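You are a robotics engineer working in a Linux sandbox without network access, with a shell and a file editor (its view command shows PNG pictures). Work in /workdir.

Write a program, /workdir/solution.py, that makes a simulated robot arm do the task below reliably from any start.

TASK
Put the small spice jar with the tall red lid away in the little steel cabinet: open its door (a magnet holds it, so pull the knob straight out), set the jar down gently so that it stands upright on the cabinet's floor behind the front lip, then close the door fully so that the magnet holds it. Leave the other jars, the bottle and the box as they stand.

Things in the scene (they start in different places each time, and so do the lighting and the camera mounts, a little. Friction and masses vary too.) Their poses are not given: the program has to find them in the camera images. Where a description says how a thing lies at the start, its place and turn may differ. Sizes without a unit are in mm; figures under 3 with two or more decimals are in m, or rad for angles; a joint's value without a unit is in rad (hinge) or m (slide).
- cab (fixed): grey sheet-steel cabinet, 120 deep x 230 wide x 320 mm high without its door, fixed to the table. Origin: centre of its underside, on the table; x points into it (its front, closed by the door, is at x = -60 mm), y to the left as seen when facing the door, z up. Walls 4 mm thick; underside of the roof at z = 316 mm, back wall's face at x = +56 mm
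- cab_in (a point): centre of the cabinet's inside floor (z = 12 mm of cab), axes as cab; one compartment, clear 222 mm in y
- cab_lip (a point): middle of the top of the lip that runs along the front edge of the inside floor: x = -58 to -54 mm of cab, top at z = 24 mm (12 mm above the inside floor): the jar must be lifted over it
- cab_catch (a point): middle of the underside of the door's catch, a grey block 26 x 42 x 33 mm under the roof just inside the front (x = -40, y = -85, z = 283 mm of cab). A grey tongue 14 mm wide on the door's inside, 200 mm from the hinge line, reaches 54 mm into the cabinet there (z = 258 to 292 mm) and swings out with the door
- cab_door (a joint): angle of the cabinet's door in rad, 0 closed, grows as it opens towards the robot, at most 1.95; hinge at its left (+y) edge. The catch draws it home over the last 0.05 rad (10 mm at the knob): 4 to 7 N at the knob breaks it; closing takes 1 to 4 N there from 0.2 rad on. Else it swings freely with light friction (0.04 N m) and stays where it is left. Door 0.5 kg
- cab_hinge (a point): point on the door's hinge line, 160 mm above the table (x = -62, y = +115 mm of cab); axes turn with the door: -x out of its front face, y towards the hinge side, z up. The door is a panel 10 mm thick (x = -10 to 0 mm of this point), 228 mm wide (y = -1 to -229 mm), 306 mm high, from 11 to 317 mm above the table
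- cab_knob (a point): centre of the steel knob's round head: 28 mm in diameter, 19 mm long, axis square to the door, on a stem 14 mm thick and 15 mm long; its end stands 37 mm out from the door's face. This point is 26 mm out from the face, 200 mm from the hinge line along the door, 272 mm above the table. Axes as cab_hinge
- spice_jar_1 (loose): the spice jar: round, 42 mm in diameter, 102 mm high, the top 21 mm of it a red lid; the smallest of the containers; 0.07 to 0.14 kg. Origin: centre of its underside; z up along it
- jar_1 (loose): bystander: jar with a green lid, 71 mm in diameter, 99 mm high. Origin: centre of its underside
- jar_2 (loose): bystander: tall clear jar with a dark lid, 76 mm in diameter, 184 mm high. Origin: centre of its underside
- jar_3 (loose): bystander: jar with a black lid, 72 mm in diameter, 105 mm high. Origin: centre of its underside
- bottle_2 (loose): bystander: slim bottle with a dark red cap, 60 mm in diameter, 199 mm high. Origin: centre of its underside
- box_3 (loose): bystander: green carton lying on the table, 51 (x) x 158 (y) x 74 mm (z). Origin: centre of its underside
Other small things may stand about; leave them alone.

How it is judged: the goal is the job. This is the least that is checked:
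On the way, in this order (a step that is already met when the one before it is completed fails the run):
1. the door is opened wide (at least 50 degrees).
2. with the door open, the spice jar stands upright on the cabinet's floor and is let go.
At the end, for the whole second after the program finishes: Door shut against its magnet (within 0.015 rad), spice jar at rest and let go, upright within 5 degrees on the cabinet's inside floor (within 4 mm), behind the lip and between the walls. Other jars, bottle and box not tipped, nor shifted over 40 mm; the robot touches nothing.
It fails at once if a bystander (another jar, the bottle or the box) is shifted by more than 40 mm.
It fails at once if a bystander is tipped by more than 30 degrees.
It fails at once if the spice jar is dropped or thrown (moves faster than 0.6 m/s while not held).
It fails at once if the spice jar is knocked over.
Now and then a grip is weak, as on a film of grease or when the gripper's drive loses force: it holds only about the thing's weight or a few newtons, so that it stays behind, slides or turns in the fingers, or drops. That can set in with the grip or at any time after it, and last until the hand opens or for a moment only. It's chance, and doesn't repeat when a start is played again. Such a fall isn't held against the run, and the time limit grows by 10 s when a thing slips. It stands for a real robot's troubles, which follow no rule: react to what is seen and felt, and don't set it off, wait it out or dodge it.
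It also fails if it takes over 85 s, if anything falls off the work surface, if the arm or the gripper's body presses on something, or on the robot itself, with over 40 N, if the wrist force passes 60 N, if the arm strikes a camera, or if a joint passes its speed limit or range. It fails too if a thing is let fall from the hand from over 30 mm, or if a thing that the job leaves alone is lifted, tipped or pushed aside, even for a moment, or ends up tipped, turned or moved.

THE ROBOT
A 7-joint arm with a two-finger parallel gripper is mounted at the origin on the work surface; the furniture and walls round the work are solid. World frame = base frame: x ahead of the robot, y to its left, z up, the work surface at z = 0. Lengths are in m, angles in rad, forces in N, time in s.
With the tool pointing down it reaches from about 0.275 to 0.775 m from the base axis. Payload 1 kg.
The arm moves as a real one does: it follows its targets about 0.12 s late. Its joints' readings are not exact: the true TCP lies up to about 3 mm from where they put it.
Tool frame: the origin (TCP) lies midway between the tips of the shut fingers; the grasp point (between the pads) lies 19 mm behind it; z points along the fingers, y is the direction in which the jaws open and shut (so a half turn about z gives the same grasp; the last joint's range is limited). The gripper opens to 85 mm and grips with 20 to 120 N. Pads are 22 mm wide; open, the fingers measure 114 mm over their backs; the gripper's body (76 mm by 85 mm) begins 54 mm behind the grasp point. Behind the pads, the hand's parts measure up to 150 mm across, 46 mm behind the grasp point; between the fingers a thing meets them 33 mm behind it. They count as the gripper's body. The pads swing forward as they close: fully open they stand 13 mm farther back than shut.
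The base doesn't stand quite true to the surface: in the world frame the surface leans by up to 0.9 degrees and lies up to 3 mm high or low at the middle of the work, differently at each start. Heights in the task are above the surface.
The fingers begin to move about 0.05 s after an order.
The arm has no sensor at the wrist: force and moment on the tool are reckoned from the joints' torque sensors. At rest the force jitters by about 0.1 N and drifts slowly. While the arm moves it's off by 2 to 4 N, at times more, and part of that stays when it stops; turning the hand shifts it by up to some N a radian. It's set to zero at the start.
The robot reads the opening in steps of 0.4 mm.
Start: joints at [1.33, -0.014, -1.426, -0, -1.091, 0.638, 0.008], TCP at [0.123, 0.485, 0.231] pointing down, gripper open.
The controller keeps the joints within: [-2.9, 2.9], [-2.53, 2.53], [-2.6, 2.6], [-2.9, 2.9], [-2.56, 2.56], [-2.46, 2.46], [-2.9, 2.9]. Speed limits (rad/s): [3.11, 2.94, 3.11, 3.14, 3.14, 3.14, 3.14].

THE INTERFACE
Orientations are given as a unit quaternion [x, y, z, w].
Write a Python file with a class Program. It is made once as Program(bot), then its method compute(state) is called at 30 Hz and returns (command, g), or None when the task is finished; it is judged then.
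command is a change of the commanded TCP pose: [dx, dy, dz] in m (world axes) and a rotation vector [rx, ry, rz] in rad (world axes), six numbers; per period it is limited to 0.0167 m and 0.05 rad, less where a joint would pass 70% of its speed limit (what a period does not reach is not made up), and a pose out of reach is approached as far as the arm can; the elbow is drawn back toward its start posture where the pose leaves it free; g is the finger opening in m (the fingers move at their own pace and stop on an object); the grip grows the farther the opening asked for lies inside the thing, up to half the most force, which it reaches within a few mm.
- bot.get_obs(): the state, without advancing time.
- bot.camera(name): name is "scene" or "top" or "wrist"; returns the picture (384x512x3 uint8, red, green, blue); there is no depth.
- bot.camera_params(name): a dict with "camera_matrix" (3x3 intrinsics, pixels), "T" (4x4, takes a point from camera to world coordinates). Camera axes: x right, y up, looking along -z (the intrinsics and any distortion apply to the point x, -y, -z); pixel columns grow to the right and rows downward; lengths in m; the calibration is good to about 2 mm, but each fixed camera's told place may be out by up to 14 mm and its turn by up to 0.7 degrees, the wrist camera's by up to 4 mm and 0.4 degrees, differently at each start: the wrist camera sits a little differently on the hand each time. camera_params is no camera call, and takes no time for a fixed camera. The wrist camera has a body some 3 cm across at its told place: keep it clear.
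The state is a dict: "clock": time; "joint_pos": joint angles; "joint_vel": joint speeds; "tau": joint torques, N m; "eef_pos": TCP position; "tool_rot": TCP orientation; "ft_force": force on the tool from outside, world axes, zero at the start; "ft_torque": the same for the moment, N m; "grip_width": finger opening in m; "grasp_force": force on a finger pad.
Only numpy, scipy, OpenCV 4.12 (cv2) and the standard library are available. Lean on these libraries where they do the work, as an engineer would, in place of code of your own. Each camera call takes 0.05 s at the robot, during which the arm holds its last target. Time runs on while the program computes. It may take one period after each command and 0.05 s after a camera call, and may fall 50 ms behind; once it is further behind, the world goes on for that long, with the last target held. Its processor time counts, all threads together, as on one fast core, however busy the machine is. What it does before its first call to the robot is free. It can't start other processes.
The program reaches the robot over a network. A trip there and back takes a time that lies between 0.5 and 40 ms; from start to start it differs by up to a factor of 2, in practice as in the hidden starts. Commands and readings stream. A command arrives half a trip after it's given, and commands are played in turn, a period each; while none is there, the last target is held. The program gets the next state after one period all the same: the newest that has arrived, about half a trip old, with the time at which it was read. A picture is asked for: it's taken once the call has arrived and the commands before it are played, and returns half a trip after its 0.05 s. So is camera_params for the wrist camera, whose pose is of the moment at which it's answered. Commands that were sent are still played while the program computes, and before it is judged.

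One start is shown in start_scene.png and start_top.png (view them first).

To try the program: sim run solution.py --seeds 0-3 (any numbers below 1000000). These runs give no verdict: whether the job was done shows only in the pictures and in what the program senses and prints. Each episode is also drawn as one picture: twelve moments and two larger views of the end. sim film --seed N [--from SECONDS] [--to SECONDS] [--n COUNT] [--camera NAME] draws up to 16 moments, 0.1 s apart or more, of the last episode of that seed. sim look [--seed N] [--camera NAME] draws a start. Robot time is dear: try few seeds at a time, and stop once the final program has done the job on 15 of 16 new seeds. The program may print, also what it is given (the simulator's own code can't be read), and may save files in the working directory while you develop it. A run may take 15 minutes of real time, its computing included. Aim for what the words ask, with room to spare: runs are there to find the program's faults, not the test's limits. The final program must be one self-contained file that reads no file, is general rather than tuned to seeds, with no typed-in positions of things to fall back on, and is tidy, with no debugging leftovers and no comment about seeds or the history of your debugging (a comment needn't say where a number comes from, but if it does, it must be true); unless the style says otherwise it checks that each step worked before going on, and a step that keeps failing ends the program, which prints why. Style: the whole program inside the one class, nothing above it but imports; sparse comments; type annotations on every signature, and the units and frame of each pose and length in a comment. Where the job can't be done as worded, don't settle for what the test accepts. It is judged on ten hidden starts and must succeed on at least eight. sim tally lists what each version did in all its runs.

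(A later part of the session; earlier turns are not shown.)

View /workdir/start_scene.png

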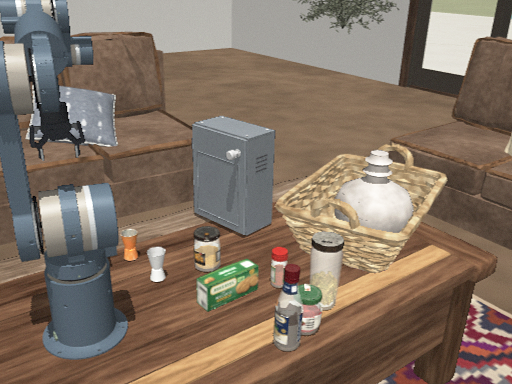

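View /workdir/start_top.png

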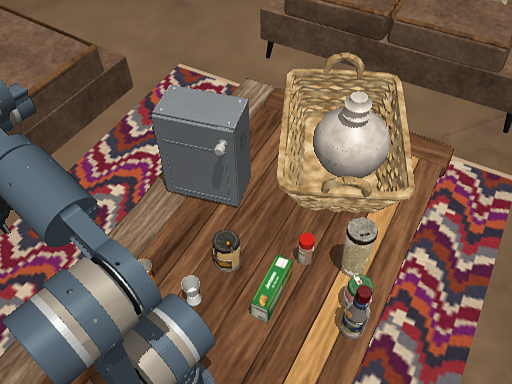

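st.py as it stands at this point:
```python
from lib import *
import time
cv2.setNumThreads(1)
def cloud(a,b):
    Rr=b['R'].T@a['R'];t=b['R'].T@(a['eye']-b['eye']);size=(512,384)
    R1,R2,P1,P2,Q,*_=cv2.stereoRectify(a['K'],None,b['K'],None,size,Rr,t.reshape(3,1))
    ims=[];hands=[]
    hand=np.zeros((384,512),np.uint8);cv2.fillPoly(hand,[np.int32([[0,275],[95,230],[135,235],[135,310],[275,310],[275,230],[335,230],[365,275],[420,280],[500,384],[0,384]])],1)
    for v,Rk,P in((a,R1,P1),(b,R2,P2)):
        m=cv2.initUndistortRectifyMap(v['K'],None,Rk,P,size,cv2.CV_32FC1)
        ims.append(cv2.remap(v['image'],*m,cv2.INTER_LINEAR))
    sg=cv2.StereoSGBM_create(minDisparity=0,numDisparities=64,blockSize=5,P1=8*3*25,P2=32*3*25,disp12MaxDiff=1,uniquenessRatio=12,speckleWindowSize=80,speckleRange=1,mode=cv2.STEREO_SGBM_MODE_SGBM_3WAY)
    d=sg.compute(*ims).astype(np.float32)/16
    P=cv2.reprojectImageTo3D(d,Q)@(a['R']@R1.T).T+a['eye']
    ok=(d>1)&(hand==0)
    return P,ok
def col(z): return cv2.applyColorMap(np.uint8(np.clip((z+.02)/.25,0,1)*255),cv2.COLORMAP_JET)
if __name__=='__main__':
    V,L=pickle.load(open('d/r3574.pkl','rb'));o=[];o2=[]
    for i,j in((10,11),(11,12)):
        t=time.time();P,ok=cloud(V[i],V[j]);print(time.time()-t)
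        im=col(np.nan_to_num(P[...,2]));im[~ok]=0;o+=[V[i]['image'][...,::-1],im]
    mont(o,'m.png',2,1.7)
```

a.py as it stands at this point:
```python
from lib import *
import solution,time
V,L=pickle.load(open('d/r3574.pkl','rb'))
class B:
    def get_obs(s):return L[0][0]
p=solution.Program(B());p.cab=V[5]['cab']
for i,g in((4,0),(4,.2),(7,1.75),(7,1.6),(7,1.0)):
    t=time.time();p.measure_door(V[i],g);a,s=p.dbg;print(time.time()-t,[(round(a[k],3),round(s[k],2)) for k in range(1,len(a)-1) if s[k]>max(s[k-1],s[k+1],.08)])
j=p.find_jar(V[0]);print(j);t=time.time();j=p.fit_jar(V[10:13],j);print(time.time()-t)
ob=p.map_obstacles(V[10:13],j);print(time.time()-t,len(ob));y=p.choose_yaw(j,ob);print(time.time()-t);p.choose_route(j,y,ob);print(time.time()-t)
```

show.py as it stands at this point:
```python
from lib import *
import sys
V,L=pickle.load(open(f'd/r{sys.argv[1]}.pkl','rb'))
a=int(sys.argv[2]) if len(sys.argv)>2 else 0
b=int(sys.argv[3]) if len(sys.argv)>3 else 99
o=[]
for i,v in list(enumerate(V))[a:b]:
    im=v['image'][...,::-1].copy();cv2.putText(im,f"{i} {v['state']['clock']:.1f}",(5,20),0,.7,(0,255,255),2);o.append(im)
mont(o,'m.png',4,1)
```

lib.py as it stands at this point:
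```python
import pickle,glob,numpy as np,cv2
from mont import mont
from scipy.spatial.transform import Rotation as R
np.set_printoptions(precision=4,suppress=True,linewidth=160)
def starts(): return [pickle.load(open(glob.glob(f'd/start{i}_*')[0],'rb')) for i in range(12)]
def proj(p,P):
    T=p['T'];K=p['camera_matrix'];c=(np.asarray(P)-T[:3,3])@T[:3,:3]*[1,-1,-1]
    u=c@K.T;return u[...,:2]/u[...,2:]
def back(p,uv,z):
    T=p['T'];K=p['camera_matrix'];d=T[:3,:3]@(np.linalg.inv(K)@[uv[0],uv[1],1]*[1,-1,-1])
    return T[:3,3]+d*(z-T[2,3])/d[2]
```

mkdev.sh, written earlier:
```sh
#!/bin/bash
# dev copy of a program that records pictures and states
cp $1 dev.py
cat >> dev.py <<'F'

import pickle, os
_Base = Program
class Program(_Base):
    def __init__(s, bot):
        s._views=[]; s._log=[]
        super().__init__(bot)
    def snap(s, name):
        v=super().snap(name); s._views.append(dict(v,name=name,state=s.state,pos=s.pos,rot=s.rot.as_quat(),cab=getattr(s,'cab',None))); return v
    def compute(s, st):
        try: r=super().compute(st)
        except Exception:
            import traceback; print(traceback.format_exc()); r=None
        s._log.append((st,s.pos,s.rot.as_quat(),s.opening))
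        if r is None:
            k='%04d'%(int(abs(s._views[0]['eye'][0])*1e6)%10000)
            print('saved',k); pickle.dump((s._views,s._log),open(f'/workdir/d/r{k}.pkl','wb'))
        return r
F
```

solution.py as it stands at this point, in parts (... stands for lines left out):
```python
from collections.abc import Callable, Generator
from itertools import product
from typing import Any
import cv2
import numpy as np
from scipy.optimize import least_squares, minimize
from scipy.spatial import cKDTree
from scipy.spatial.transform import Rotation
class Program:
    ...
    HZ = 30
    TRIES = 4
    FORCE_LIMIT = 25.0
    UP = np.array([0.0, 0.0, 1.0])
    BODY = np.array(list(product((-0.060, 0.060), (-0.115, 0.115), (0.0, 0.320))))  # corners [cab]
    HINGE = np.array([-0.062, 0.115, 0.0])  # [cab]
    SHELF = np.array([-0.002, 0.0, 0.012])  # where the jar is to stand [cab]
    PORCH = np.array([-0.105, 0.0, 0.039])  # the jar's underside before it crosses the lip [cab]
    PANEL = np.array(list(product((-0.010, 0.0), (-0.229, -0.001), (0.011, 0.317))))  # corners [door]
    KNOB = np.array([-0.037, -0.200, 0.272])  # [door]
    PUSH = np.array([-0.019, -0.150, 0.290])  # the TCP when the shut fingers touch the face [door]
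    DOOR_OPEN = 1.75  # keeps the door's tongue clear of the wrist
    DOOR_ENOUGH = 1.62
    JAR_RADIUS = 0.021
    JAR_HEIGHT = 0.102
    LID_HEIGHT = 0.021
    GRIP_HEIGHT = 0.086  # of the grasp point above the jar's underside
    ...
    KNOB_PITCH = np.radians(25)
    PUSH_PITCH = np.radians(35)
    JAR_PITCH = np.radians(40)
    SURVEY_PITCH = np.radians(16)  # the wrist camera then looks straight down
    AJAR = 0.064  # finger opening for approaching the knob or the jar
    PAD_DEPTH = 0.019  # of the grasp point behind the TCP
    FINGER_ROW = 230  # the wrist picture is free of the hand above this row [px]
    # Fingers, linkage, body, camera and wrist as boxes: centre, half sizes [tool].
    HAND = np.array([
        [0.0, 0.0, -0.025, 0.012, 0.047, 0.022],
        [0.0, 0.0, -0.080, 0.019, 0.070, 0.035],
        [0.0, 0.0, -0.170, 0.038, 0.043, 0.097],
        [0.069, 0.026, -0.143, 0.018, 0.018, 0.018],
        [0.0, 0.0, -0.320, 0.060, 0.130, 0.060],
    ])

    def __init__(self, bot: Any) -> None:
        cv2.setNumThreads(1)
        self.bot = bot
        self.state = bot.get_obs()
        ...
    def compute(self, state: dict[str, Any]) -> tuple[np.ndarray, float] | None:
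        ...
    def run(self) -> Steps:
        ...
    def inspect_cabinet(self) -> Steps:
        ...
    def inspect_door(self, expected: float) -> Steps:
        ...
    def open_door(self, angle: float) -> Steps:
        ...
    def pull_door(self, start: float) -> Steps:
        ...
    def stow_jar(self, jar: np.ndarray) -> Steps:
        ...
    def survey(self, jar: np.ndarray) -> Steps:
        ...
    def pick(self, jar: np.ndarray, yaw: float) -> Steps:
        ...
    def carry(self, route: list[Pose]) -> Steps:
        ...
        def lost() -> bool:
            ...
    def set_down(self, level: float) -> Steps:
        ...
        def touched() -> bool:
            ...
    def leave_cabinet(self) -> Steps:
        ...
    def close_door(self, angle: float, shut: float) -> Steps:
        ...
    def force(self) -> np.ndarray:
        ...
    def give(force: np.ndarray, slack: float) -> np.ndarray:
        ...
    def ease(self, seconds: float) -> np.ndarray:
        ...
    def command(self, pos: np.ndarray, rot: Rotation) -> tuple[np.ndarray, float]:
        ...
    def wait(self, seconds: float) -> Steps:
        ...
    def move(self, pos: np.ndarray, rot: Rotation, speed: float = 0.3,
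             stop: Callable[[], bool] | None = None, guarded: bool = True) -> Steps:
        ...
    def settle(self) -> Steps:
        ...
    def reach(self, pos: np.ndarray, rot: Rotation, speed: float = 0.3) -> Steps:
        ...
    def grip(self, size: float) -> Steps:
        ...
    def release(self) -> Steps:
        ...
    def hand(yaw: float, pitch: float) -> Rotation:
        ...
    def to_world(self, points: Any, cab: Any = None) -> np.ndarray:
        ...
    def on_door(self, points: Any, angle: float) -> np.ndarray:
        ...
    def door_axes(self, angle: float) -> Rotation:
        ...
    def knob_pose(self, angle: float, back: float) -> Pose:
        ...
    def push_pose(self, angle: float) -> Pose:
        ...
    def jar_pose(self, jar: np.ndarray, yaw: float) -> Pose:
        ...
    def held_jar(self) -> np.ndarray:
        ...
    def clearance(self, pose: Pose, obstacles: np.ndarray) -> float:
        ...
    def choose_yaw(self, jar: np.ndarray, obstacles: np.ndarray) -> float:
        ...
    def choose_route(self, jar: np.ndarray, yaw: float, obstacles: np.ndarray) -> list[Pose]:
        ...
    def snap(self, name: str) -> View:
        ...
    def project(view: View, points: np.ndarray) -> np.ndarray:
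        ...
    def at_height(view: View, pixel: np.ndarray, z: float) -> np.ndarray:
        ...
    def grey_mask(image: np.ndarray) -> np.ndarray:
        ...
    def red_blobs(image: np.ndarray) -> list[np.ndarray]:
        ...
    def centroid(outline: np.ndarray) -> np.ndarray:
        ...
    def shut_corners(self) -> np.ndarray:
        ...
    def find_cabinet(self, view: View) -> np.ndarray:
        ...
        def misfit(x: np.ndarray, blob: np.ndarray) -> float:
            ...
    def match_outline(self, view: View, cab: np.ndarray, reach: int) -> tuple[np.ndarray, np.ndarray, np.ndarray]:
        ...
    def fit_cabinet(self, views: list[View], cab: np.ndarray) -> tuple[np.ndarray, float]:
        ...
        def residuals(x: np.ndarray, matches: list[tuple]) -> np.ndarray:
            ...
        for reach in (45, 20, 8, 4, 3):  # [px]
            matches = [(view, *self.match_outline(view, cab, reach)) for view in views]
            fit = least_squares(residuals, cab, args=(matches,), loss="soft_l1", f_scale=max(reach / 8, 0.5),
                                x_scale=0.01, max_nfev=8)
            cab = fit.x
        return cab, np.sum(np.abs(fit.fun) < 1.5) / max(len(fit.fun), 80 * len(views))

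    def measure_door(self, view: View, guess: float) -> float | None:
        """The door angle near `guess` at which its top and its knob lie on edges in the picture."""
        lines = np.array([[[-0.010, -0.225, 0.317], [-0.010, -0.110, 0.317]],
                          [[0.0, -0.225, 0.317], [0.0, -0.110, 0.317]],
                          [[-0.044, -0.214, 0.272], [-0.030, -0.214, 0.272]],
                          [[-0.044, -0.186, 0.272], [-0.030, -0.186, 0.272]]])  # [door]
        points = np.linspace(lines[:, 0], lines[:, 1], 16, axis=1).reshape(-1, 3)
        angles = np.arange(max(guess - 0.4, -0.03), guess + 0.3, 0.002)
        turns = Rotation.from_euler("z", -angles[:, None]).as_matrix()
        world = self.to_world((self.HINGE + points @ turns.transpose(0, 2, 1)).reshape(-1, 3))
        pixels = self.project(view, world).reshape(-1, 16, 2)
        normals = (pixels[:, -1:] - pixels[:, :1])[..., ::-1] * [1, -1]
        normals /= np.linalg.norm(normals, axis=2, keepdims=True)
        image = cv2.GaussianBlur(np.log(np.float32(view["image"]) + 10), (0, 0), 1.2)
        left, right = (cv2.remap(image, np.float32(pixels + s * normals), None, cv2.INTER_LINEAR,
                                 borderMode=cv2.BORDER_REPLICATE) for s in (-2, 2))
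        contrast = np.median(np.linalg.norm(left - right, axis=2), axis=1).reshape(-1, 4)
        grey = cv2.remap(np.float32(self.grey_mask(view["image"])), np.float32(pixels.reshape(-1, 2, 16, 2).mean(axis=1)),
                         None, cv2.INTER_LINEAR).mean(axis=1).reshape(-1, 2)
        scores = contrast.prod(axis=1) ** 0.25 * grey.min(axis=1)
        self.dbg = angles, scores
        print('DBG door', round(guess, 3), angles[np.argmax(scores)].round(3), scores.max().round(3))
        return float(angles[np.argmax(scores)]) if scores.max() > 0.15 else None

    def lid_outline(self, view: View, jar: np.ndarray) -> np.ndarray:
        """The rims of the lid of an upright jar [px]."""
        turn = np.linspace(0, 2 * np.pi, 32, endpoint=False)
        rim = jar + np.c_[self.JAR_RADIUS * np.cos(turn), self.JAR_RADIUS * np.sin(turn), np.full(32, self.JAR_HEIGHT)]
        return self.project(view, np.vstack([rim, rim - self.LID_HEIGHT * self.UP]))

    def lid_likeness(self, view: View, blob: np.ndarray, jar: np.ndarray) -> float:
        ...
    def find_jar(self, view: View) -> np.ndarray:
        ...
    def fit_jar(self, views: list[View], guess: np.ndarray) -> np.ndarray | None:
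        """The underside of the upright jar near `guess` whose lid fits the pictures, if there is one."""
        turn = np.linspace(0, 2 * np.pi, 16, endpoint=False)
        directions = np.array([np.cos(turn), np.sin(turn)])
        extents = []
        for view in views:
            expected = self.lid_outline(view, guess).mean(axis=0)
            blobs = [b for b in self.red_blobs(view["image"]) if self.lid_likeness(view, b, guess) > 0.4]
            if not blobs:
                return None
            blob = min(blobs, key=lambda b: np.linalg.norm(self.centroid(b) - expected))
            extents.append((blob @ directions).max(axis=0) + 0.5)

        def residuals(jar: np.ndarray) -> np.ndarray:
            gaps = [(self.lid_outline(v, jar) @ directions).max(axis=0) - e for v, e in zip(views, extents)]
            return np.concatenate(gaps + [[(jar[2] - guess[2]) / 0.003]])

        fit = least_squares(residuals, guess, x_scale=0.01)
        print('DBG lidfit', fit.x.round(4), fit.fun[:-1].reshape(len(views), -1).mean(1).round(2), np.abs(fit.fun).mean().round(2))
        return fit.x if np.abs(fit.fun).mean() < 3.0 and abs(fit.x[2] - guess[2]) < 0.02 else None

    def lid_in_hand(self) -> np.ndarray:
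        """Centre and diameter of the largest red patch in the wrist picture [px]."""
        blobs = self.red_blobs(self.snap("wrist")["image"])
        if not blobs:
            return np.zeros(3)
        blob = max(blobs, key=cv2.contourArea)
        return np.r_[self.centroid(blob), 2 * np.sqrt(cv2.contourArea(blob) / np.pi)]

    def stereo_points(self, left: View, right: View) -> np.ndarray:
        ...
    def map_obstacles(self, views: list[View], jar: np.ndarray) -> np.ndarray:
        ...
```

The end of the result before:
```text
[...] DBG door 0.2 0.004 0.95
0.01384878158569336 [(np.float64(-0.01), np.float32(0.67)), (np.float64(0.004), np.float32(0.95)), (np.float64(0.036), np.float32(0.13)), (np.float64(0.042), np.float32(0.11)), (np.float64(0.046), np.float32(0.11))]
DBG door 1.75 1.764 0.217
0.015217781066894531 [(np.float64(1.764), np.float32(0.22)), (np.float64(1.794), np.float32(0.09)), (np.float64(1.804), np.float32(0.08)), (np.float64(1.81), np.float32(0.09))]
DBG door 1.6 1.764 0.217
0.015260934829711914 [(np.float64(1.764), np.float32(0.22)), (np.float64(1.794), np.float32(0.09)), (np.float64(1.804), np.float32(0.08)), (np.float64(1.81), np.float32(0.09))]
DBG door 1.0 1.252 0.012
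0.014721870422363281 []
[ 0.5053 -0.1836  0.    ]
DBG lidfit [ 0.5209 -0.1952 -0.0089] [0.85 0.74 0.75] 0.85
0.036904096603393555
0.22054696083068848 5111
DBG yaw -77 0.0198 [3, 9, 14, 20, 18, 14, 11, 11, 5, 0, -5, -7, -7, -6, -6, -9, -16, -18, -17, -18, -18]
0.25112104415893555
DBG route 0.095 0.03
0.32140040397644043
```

```bash
cd /workdir; cat >> a.py <<'E'
from st import col,cloud
def plan(ob,extra=[]):
    im=np.zeros((800,800,3),np.uint8)
    f=lambda q:(int((q[0]-.1)*1200),int((.35-q[1])*1200))
    for q in ob[np.argsort(ob[:,2])]: cv2.circle(im,f(q),4,col(q[2:3]).ravel().tolist(),-1)
    for q in extra: cv2.circle(im,f(q),25,(255,255,255),1)
    return im
P,ok=cloud(V[10],V[11]);z=P[ok];z=z[np.abs(z[:,2])<.02];print('table',np.median(z[:,2]))
P,ok=cloud(V[11],V[12]);z=P[ok];z=z[np.abs(z[:,2])<.02];print('table',np.median(z[:,2]))
im=plan(ob,[j,p.to_world(p.PORCH)])
lines = np.array([[[-0.010, -0.225, 0.317], [-0.010, -0.110, 0.317]],[[0.0, -0.225, 0.317], [0.0, -0.110, 0.317]],[[-0.044, -0.214, 0.272], [-0.030, -0.214, 0.272]],[[-0.044, -0.186, 0.272], [-0.030, -0.186, 0.272]]])
o=[im]
for i,a in((4,.004),(7,1.764)):
    w=cv2.resize(V[i]['image'][...,::-1],None,fx=4,fy=4,interpolation=cv2.INTER_CUBIC)
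    for l in lines:
        u=np.int32(p.project(V[i],p.to_world(p.on_door(l,a)))*4+1.5);cv2.line(w,u[0],u[1],(0,0,255),1)
    o.append(w[300:1100,300:1100])
mont(o,'m.png',3,.85)
E
python3 a.py | tail -2
```

View /workdir/m.png

```text
table -0.0023392070767348505
table -0.0010567315109328845
/workdir/st.py:14: RuntimeWarning: invalid value encountered in matmul
  P=cv2.reprojectImageTo3D(d,Q)@(a['R']@R1.T).T+a['eye']
```

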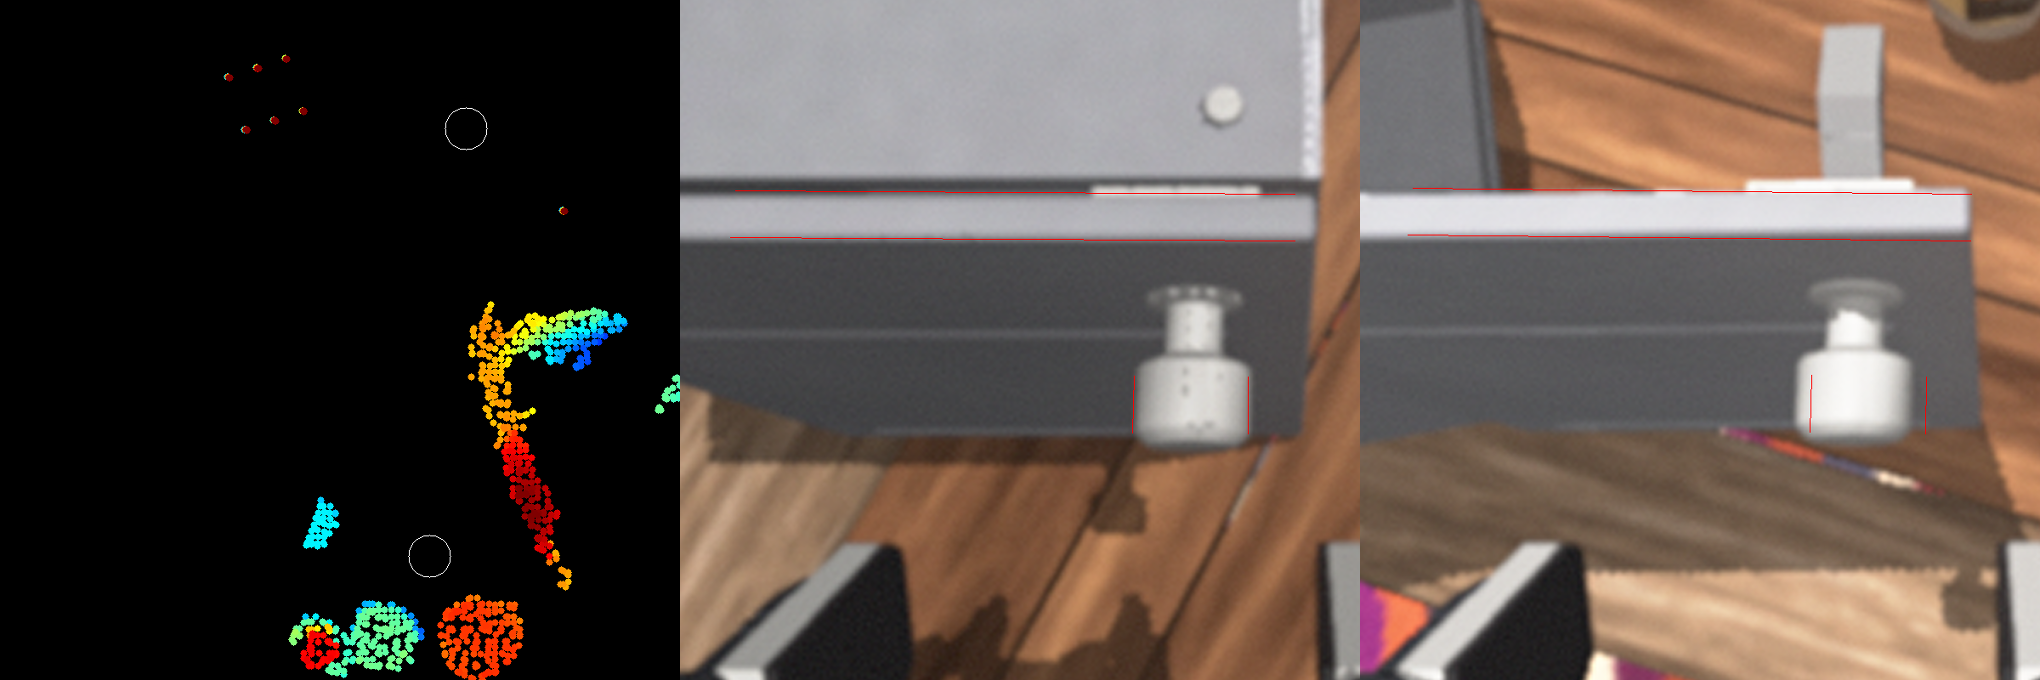

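```bash
cd /workdir; python3 - <<'E'
s=open('solution.py').read()
a=s.index("    def measure_door");b=s.index("    def lid_outline")
s=s[:a]+'''    def measure_door(self, view: View, guess: float) -> float | None:
        """The door angle near `guess` at which its top and its knob lie on edges in the picture."""
        # Lines [door]: the top's two edges, then lines 2 mm apart among which are the knob's flanks.
        tops = [[[x, -0.225, 0.317], [x, -0.110, 0.317]] for x in (-0.010, 0.0)]
        flanks = [[self.KNOB + [x, y, 0] for x in (-0.006, 0.007)] for y in np.linspace(-0.022, 0.022, 23)]
        lines = np.array(tops + flanks)
        points = np.linspace(lines[:, 0], lines[:, 1], 9, axis=1).reshape(-1, 3)
        angles = np.arange(max(guess - 0.4, -0.03), guess + 0.3, 0.002)
        turns = Rotation.from_euler("z", -angles[:, None]).as_matrix()
        world = self.to_world((self.HINGE + points @ turns.transpose(0, 2, 1)).reshape(-1, 3))
        pixels = np.float32(self.project(view, world)).reshape(-1, 9, 2)
        normals = (pixels[:, -1:] - pixels[:, :1])[..., ::-1] * np.float32([1, -1])
        normals /= np.linalg.norm(normals, axis=2, keepdims=True)
        image = cv2.GaussianBlur(np.log(np.float32(view["image"]) + 10), (0, 0), 1.2)
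        one, other = (cv2.remap(image, pixels + side * normals, None, cv2.INTER_LINEAR,
                                borderMode=cv2.BORDER_REPLICATE) for side in (-2, 2))
        contrast = np.median(np.linalg.norm(one - other, axis=2), axis=1).reshape(len(angles), -1)
        knob = (contrast[:, 2:-14] * contrast[:, 16:]).max(axis=1)
        middles = pixels.reshape(len(angles), -1, 9, 2)[:, :2].mean(axis=1)
        grey = cv2.remap(np.float32(self.grey_mask(view["image"])), middles, None, cv2.INTER_LINEAR).mean(axis=1)
        scores = (contrast[:, 0] * contrast[:, 1] * knob) ** 0.25 * grey
        self.dbg = angles, scores
        print('DBG door', round(guess, 3), angles[np.argmax(scores)].round(3), scores.max().round(3))
        return float(angles[np.argmax(scores)]) if scores.max() > 0.3 else None

'''+s[b:]
a=s.index("        def residuals(jar: np");b=s.index("    def lid_in_hand")
s=s[:a]+'''        def residuals(x: np.ndarray) -> np.ndarray:  # x[3] is the rim that the colour mask loses [px]
            gaps = [(self.lid_outline(v, x[:3]) @ directions).max(axis=0) - e - x[3] for v, e in zip(views, extents)]
            return np.concatenate(gaps + [[(x[2] - guess[2]) / 0.001, x[3]]])

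        fit = least_squares(residuals, [*guess, 0.0], x_scale=[0.001, 0.001, 0.001, 1.0])
        print('DBG lidfit', fit.x.round(4), fit.fun[:-2].reshape(len(views), -1).mean(1).round(2), np.abs(fit.fun).mean().round(2))
        return fit.x[:3] if np.abs(fit.fun).mean() < 3.0 and abs(fit.x[2] - guess[2]) < 0.02 else None

'''+s[b:]
s=s.replace("[0.0, 0.0, -0.320, 0.060, 0.130, 0.060]","[0.0, 0.030, -0.312, 0.050, 0.080, 0.050]")
s=s.replace(".max(axis=0) + 0.5)",".max(axis=0))")
open('solution.py','w').write(s)
E
python3 a.py 2>&1| cut -c1-250; ./mkdev.sh solution.py; sim run dev.py --seeds 1
```

```text
/workdir/st.py:14: RuntimeWarning: invalid value encountered in matmul
  P=cv2.reprojectImageTo3D(d,Q)@(a['R']@R1.T).T+a['eye']
DBG door 0 0.004 0.952
0.027092933654785156 [(np.float64(-0.01), np.float32(0.67)), (np.float64(0.004), np.float32(0.95)), (np.float64(0.034), np.float32(0.19)), (np.float64(0.038), np.float32(0.2)), (np.float64(0.042), np.float32(0.19)), (np.float64(0.046), np.float32(0.2
DBG door 0.2 0.004 0.952
0.027605295181274414 [(np.float64(-0.01), np.float32(0.67)), (np.float64(0.004), np.float32(0.95)), (np.float64(0.034), np.float32(0.19)), (np.float64(0.038), np.float32(0.2)), (np.float64(0.042), np.float32(0.19)), (np.float64(0.046), np.float32(0.2
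DBG door 1.75 1.764 0.745
0.032067060470581055 [(np.float64(1.71), np.float32(0.1)), (np.float64(1.714), np.float32(0.09)), (np.float64(1.718), np.float32(0.1)), (np.float64(1.728), np.float32(0.11)), (np.float64(1.756), np.float32(0.67)), (np.float64(1.764), np.float32(0.75)
DBG door 1.6 1.764 0.745
0.03233671188354492 [(np.float64(1.71), np.float32(0.1)), (np.float64(1.714), np.float32(0.09)), (np.float64(1.718), np.float32(0.1)), (np.float64(1.728), np.float32(0.11)), (np.float64(1.756), np.float32(0.67)), (np.float64(1.764), np.float32(0.75))
DBG door 1.0 1.28 0.019
0.03300166130065918 []
[ 0.5053 -0.1836  0.    ]
DBG lidfit [ 0.5197 -0.1947 -0.0003  1.6322] [ 0.11 -0.01  0.01] 0.43
0.037835121154785156
0.256209135055542 5111
DBG yaw -77 0.0216 [1, 9, 15, 22, 19, 15, 12, 12, 10, 4, -1, -2, -2, -1, -2, -9, -13, -13, -15, -18, -18]
0.296130895614624
DBG route 0.06 0.06
0.3612804412841797
table -0.0023392070767348505
table -0.0010567315109328845
seed 1: ran (48.31 s, 0.19 s of it while the program computed)
  peaks (forces smoothed over 0.04 s; joint_speed as a share of its limit): {'wrist_N': 23.5, 'joint_speed': 0.47}
  printed:
    DBG cab [0.6415 0.2844 0.     0.483  0.     0.    ] [ 0.6501  0.273  -0.0021  0.4943  0.0025  0.0056] 0.9573643410852714
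    DBG door 0.0 0.004 0.924
    DBG grip 0.026136 59.639024371281266 [ 6.8  1.9 -8.9]
    DBG door 1.75 1.772 0.714
    DBG lidfit [ 5.2060e-01 -1.9430e-01 -1.0000e-04  2.0576e+00] [0.08 0.02 0.03] 0.48
    DBG yaw -76 0.0219 [-1, 9, 17, 22, 20, 15, 12, 13, 12, 6, 2, 2, -1, -3, -4, -6, -11, -12, -17, -18, -18]
    DBG route 0.06 0.06
    DBG lidfit [ 5.2050e-01 -1.9430e-01 -4.0000e-04  2.0852e+00] [ 0.04 -0.02 -0.01  0.12] 0.44
    DBG jar [ 5.206e-01 -1.943e-01 -1.000e-04] [ 5.20451511e-01 -1.94344111e-01 -3.71606166e-04]
    DBG grip 0.039996 59.61816129172803 [0.2 2.1 5.2]
    DBG hand [192.3 258.3  98.3] [192.3 258.4  98. ] 0.039996 60.37280464719515
    DBG hand [192.3 258.3  98.3] [192.3 258.   98.5] 0.039996 60.36273617937695
    DBG hand [192.3 258.3  98.3] [192.2 258.6  97.9] 0.039996 60.43937124079093
    DBG hand [192.3 258.3  98.3] [192.2 258.6  98.1] 0.039996 60.47360796947032
    DBG down -0.0016 [-3.  -0.1  6.7]
    DBG down -0.0002 [-4.7 -0.2  9.4]
    DBG lidfit [0.6505 0.2724 0.0092 2.8768] [0.18] 0.64
    DBG placed [ 0.0021  0.0004 -0.0007]
    DBG door 1.75 1.774 0.704
    DBG push -0.040000000000000105 [-8.5 -4.7  6.2]
    DBG resync [0.0004 0.0015 0.0036] [ 0.12 -0.18 -1.41  0.16 -1.    0.49 -0.35]
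    DBG door 0.0 0.006 0.97
    Done: the jar stands in the cabinet and the door is shut.
    saved 3574
seed 1 drawn, picture: /workdir/pics/film_15_1.png
1 run
```

View /workdir/pics/film_15_1.png

```bash
cd /workdir; python3 show.py 3574 4; cat > tr.py <<'E'
from lib import *
import sys
V,L=pickle.load(open(f'd/r{sys.argv[1]}.pkl','rb'))
t=np.array([s[0]['clock'] for s in L]);F=np.array([s[0]['ft_force'] for s in L])
if len(sys.argv)>2:
    for s in L[::int(sys.argv[4]) if len(sys.argv)>4 else 1]:
        st=s[0]
        if float(sys.argv[2])<=st['clock']<=float(sys.argv[3]): print(round(st['clock'],2),st['eef_pos'],((s[1]-st['eef_pos'])*1e3).round(1),st['ft_force'].round(1),round(s[3],4),round(st['grip_width'],4),round(st['grasp_force'],1))
else:
    n=np.linalg.norm(F,axis=1)
    print([(round(t[i],1),round(n[i])) for i in range(len(t)) if n[i]>9 and n[i]==n[max(i-15,0):i+15].max()])
    Q=np.array([s[0]['joint_pos'] for s in L]);print(Q.min(0),Q.max(0))
E
python3 tr.py 3574; python3 tr.py 3574 7 9.5 2
```

View /workdir/m.png

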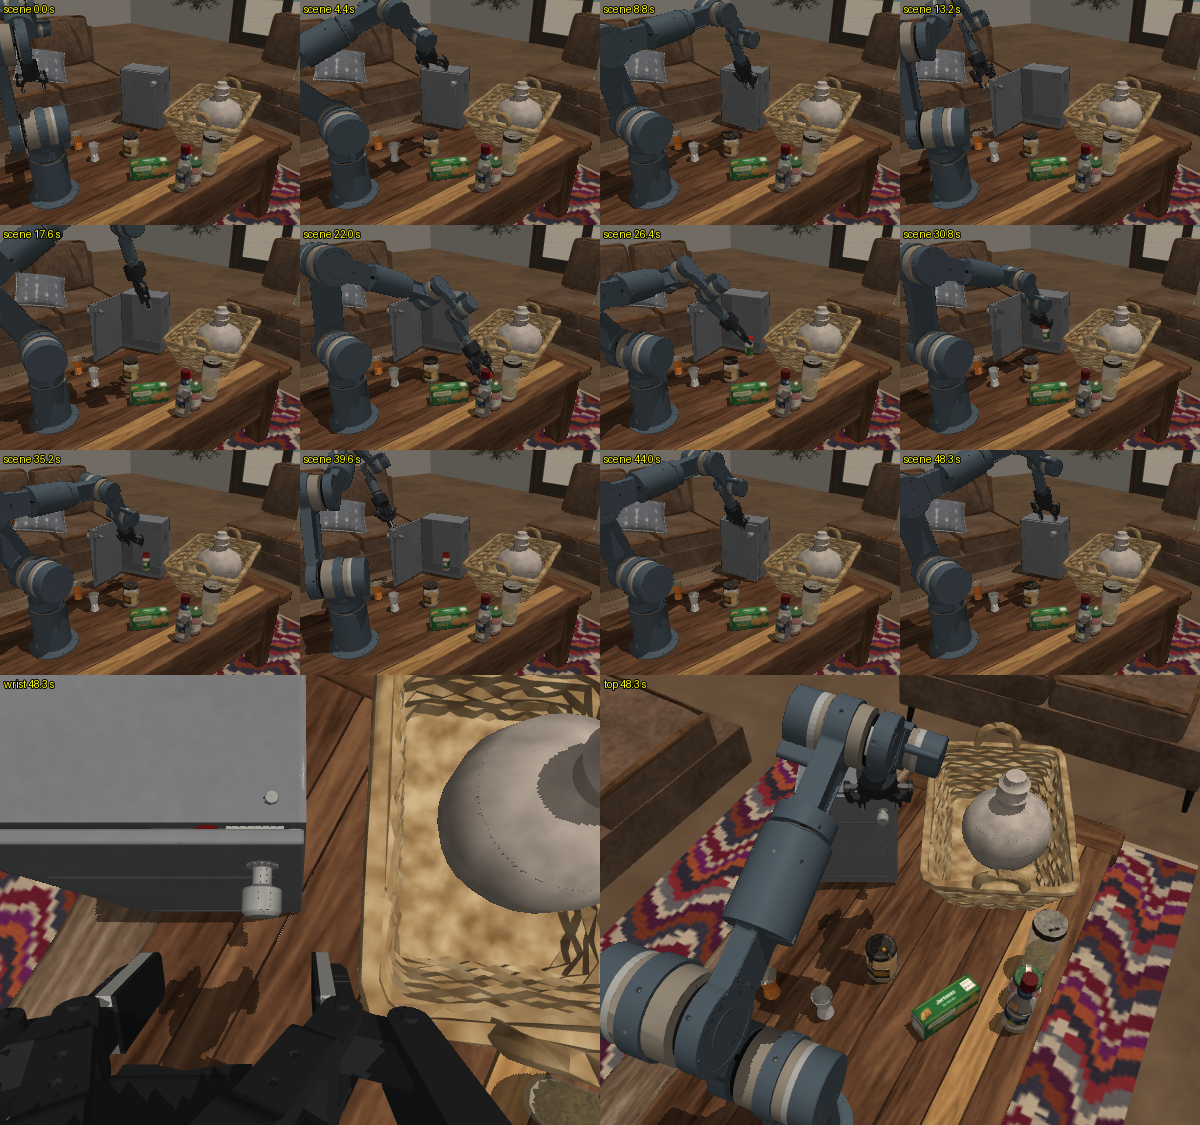

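```text
[(np.float64(7.3), 31), (np.float64(9.3), 10), (np.float64(10.2), 13), (np.float64(11.1), 12), (np.float64(11.6), 12), (np.float64(13.9), 13), (np.float64(14.9), 13), (np.float64(17.0), 10), (np.float64(18.0), 10), (np.float64(19.7), 13), (np.float64(20.4), 13), (np.float64(21.5), 13), (np.float64(22.6), 15), (np.float64(24.2), 13), (np.float64(32.6), 13), (np.float64(37.9), 11), (np.float64(40.7), 17), (np.float64(41.5), 13), (np.float64(42.9), 10), (np.float64(43.7), 12), (np.float64(45.3), 27)]
[-0.2968 -0.9293 -2.2449 -0.7617 -1.3019 -0.1504 -0.5279] [ 1.3296  0.4108 -0.9933  0.389  -0.6129  1.1194  2.2418]
7.06 [0.611  0.1544 0.2519] [ 0.2 -0.3  0.6] [-4.5 -0.4 -1.4] 0.0298 0.0325 0.2
7.12 [0.6114 0.1536 0.252 ] [-0.2  0.1  0.7] [-3.7 -8.3  2.8] 0.0276 0.0305 4.3
7.19 [0.6118 0.1528 0.2521] [-0.7  0.3  0.9] [ -4.1 -15.6   6.3] 0.0255 0.0285 7.4
7.26 [0.612  0.1523 0.2522] [-1.  -0.1  1.5] [-11.1 -15.8  16.1] 0.0234 0.0269 36.5
7.33 [0.612  0.1522 0.2523] [-1.5 -0.7  2.5] [-15.1 -11.   18. ] 0.0213 0.0261 58.8
7.39 [0.612  0.1522 0.2523] [-2.1 -0.8  3.5] [-15.8  -3.9  16.8] 0.0192 0.0261 58.6
7.46 [0.612  0.1522 0.2524] [-2.4 -0.9  3.9] [-10.3  -1.9   4.6] 0.0171 0.0261 58.4
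7.53 [0.6119 0.1522 0.2524] [-2.3 -0.9  3.8] [-3.1 -0.2 -3.5] 0.016 0.0261 59.0
7.59 [0.6118 0.1521 0.2525] [-1.9 -0.9  3.4] [  3.    0.4 -10.7] 0.016 0.0261 59.6
7.66 [0.6115 0.1521 0.2525] [-1.6 -0.8  3. ] [  2.4   1.6 -10.2] 0.016 0.0261 59.6
7.72 [0.6115 0.1521 0.2525] [-2.4 -1.1  2.7] [  2.4   1.9 -10.5] 0.016 0.0261 59.6
7.79 [0.6115 0.1521 0.2525] [-4.  -1.6  2.3] [  2.9   2.  -11.5] 0.016 0.0261 59.6
7.86 [0.6109 0.1519 0.2525] [-5.5 -2.2  1.6] [  5.2  -1.6 -16. ] 0.016 0.0261 60.1
7.92 [0.6097 0.1515 0.2525] [-6.9 -2.6  1.1] [  3.1   3.3 -14. ] 0.016 0.0261 60.3
7.99 [0.6082 0.151  0.2525] [-8.2 -3.   0.7] [  3.7   4.5 -11.2] 0.016 0.0261 60.5
8.06 [0.6061 0.1503 0.2526] [-8.8 -3.1  0.4] [ 2.5  4.7 -9.4] 0.016 0.0261 60.8
8.12 [0.6029 0.1494 0.2526] [-8.1 -2.8  0.4] [-2.3  2.6 -3.9] 0.016 0.0261 61.5
8.19 [0.5995 0.1484 0.2526] [-6.6 -2.3  0.3] [-3.9  3.  -3.6] 0.016 0.0261 61.6
8.26 [0.5965 0.1476 0.2527] [-4.8 -1.8  0.3] [-4.7  3.4 -5.2] 0.016 0.0261 61.5
8.32 [0.594  0.147  0.2527] [-2.7 -1.3  0.2] [-3.7  3.  -6.6] 0.016 0.0261 61.4
8.39 [0.5922 0.1466 0.2527] [-1.3 -1.   0. ] [-3.7  3.  -7.8] 0.016 0.0261 61.3
8.46 [0.5914 0.1464 0.2528] [-1.2 -1.  -0.2] [-3.7  3.6 -8.8] 0.016 0.0261 61.2
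8.53 [0.591  0.1463 0.2528] [-2.2 -1.2 -0.4] [-3.9  4.5 -8.3] 0.016 0.0261 61.2
8.59 [0.5906 0.1462 0.2528] [-3.6 -1.5 -0.5] [-4.3  4.8 -7. ] 0.016 0.0261 61.3
8.66 [0.5896 0.1459 0.2528] [-5.  -1.7 -0.5] [-4.8  5.  -6.1] 0.016 0.0261 61.4
8.72 [0.588  0.1456 0.2528] [-6.4 -1.9 -0.6] [-4.9  5.  -5.9] 0.016 0.0261 61.5
8.79 [0.5858 0.1452 0.2528] [-7.6 -2.  -0.6] [-4.8  5.5 -5.6] 0.016 0.0261 61.5
8.86 [0.5831 0.1446 0.2529] [-8.9 -2.1 -0.7] [-4.8  5.  -4.8] 0.016 0.0261 61.5
8.93 [0.5798 0.1441 0.2529] [-10.1  -2.1  -0.7] [-4.8  4.9 -5.3] 0.016 0.0261 61.5
8.99 [0.576  0.1435 0.253 ] [-11.2  -2.   -0.8] [-4.6  5.3 -6.1] 0.016 0.0261 61.5
9.06 [0.5717 0.1429 0.253 ] [-12.4  -1.9  -0.9] [-3.9  4.9 -5.9] 0.016 0.0261 61.5
9.12 [0.567  0.1423 0.2531] [-13.4  -1.8  -0.9] [-4.5  3.8 -5.4] 0.016 0.0261 61.5
9.19 [0.5617 0.1419 0.2532] [-14.5  -1.5  -0.9] [-3.9  4.4 -4.7] 0.016 0.0261 61.5
9.26 [0.556  0.1415 0.2532] [-15.5  -1.1  -1. ] [-4.3  5.4 -5.2] 0.016 0.0261 61.5
9.32 [0.5499 0.1413 0.2533] [-16.4  -0.6  -1. ] [-4.5  6.3 -5.2] 0.016 0.0261 61.5
9.39 [0.5433 0.1413 0.2534] [-17.3  -0.   -1.1] [-4.6  5.5 -5.8] 0.016 0.0261 61.5
9.46 [0.5363 0.1416 0.2535] [-18.    0.6  -1.2] [-3.8  4.9 -5.8] 0.016 0.0261 61.5
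```

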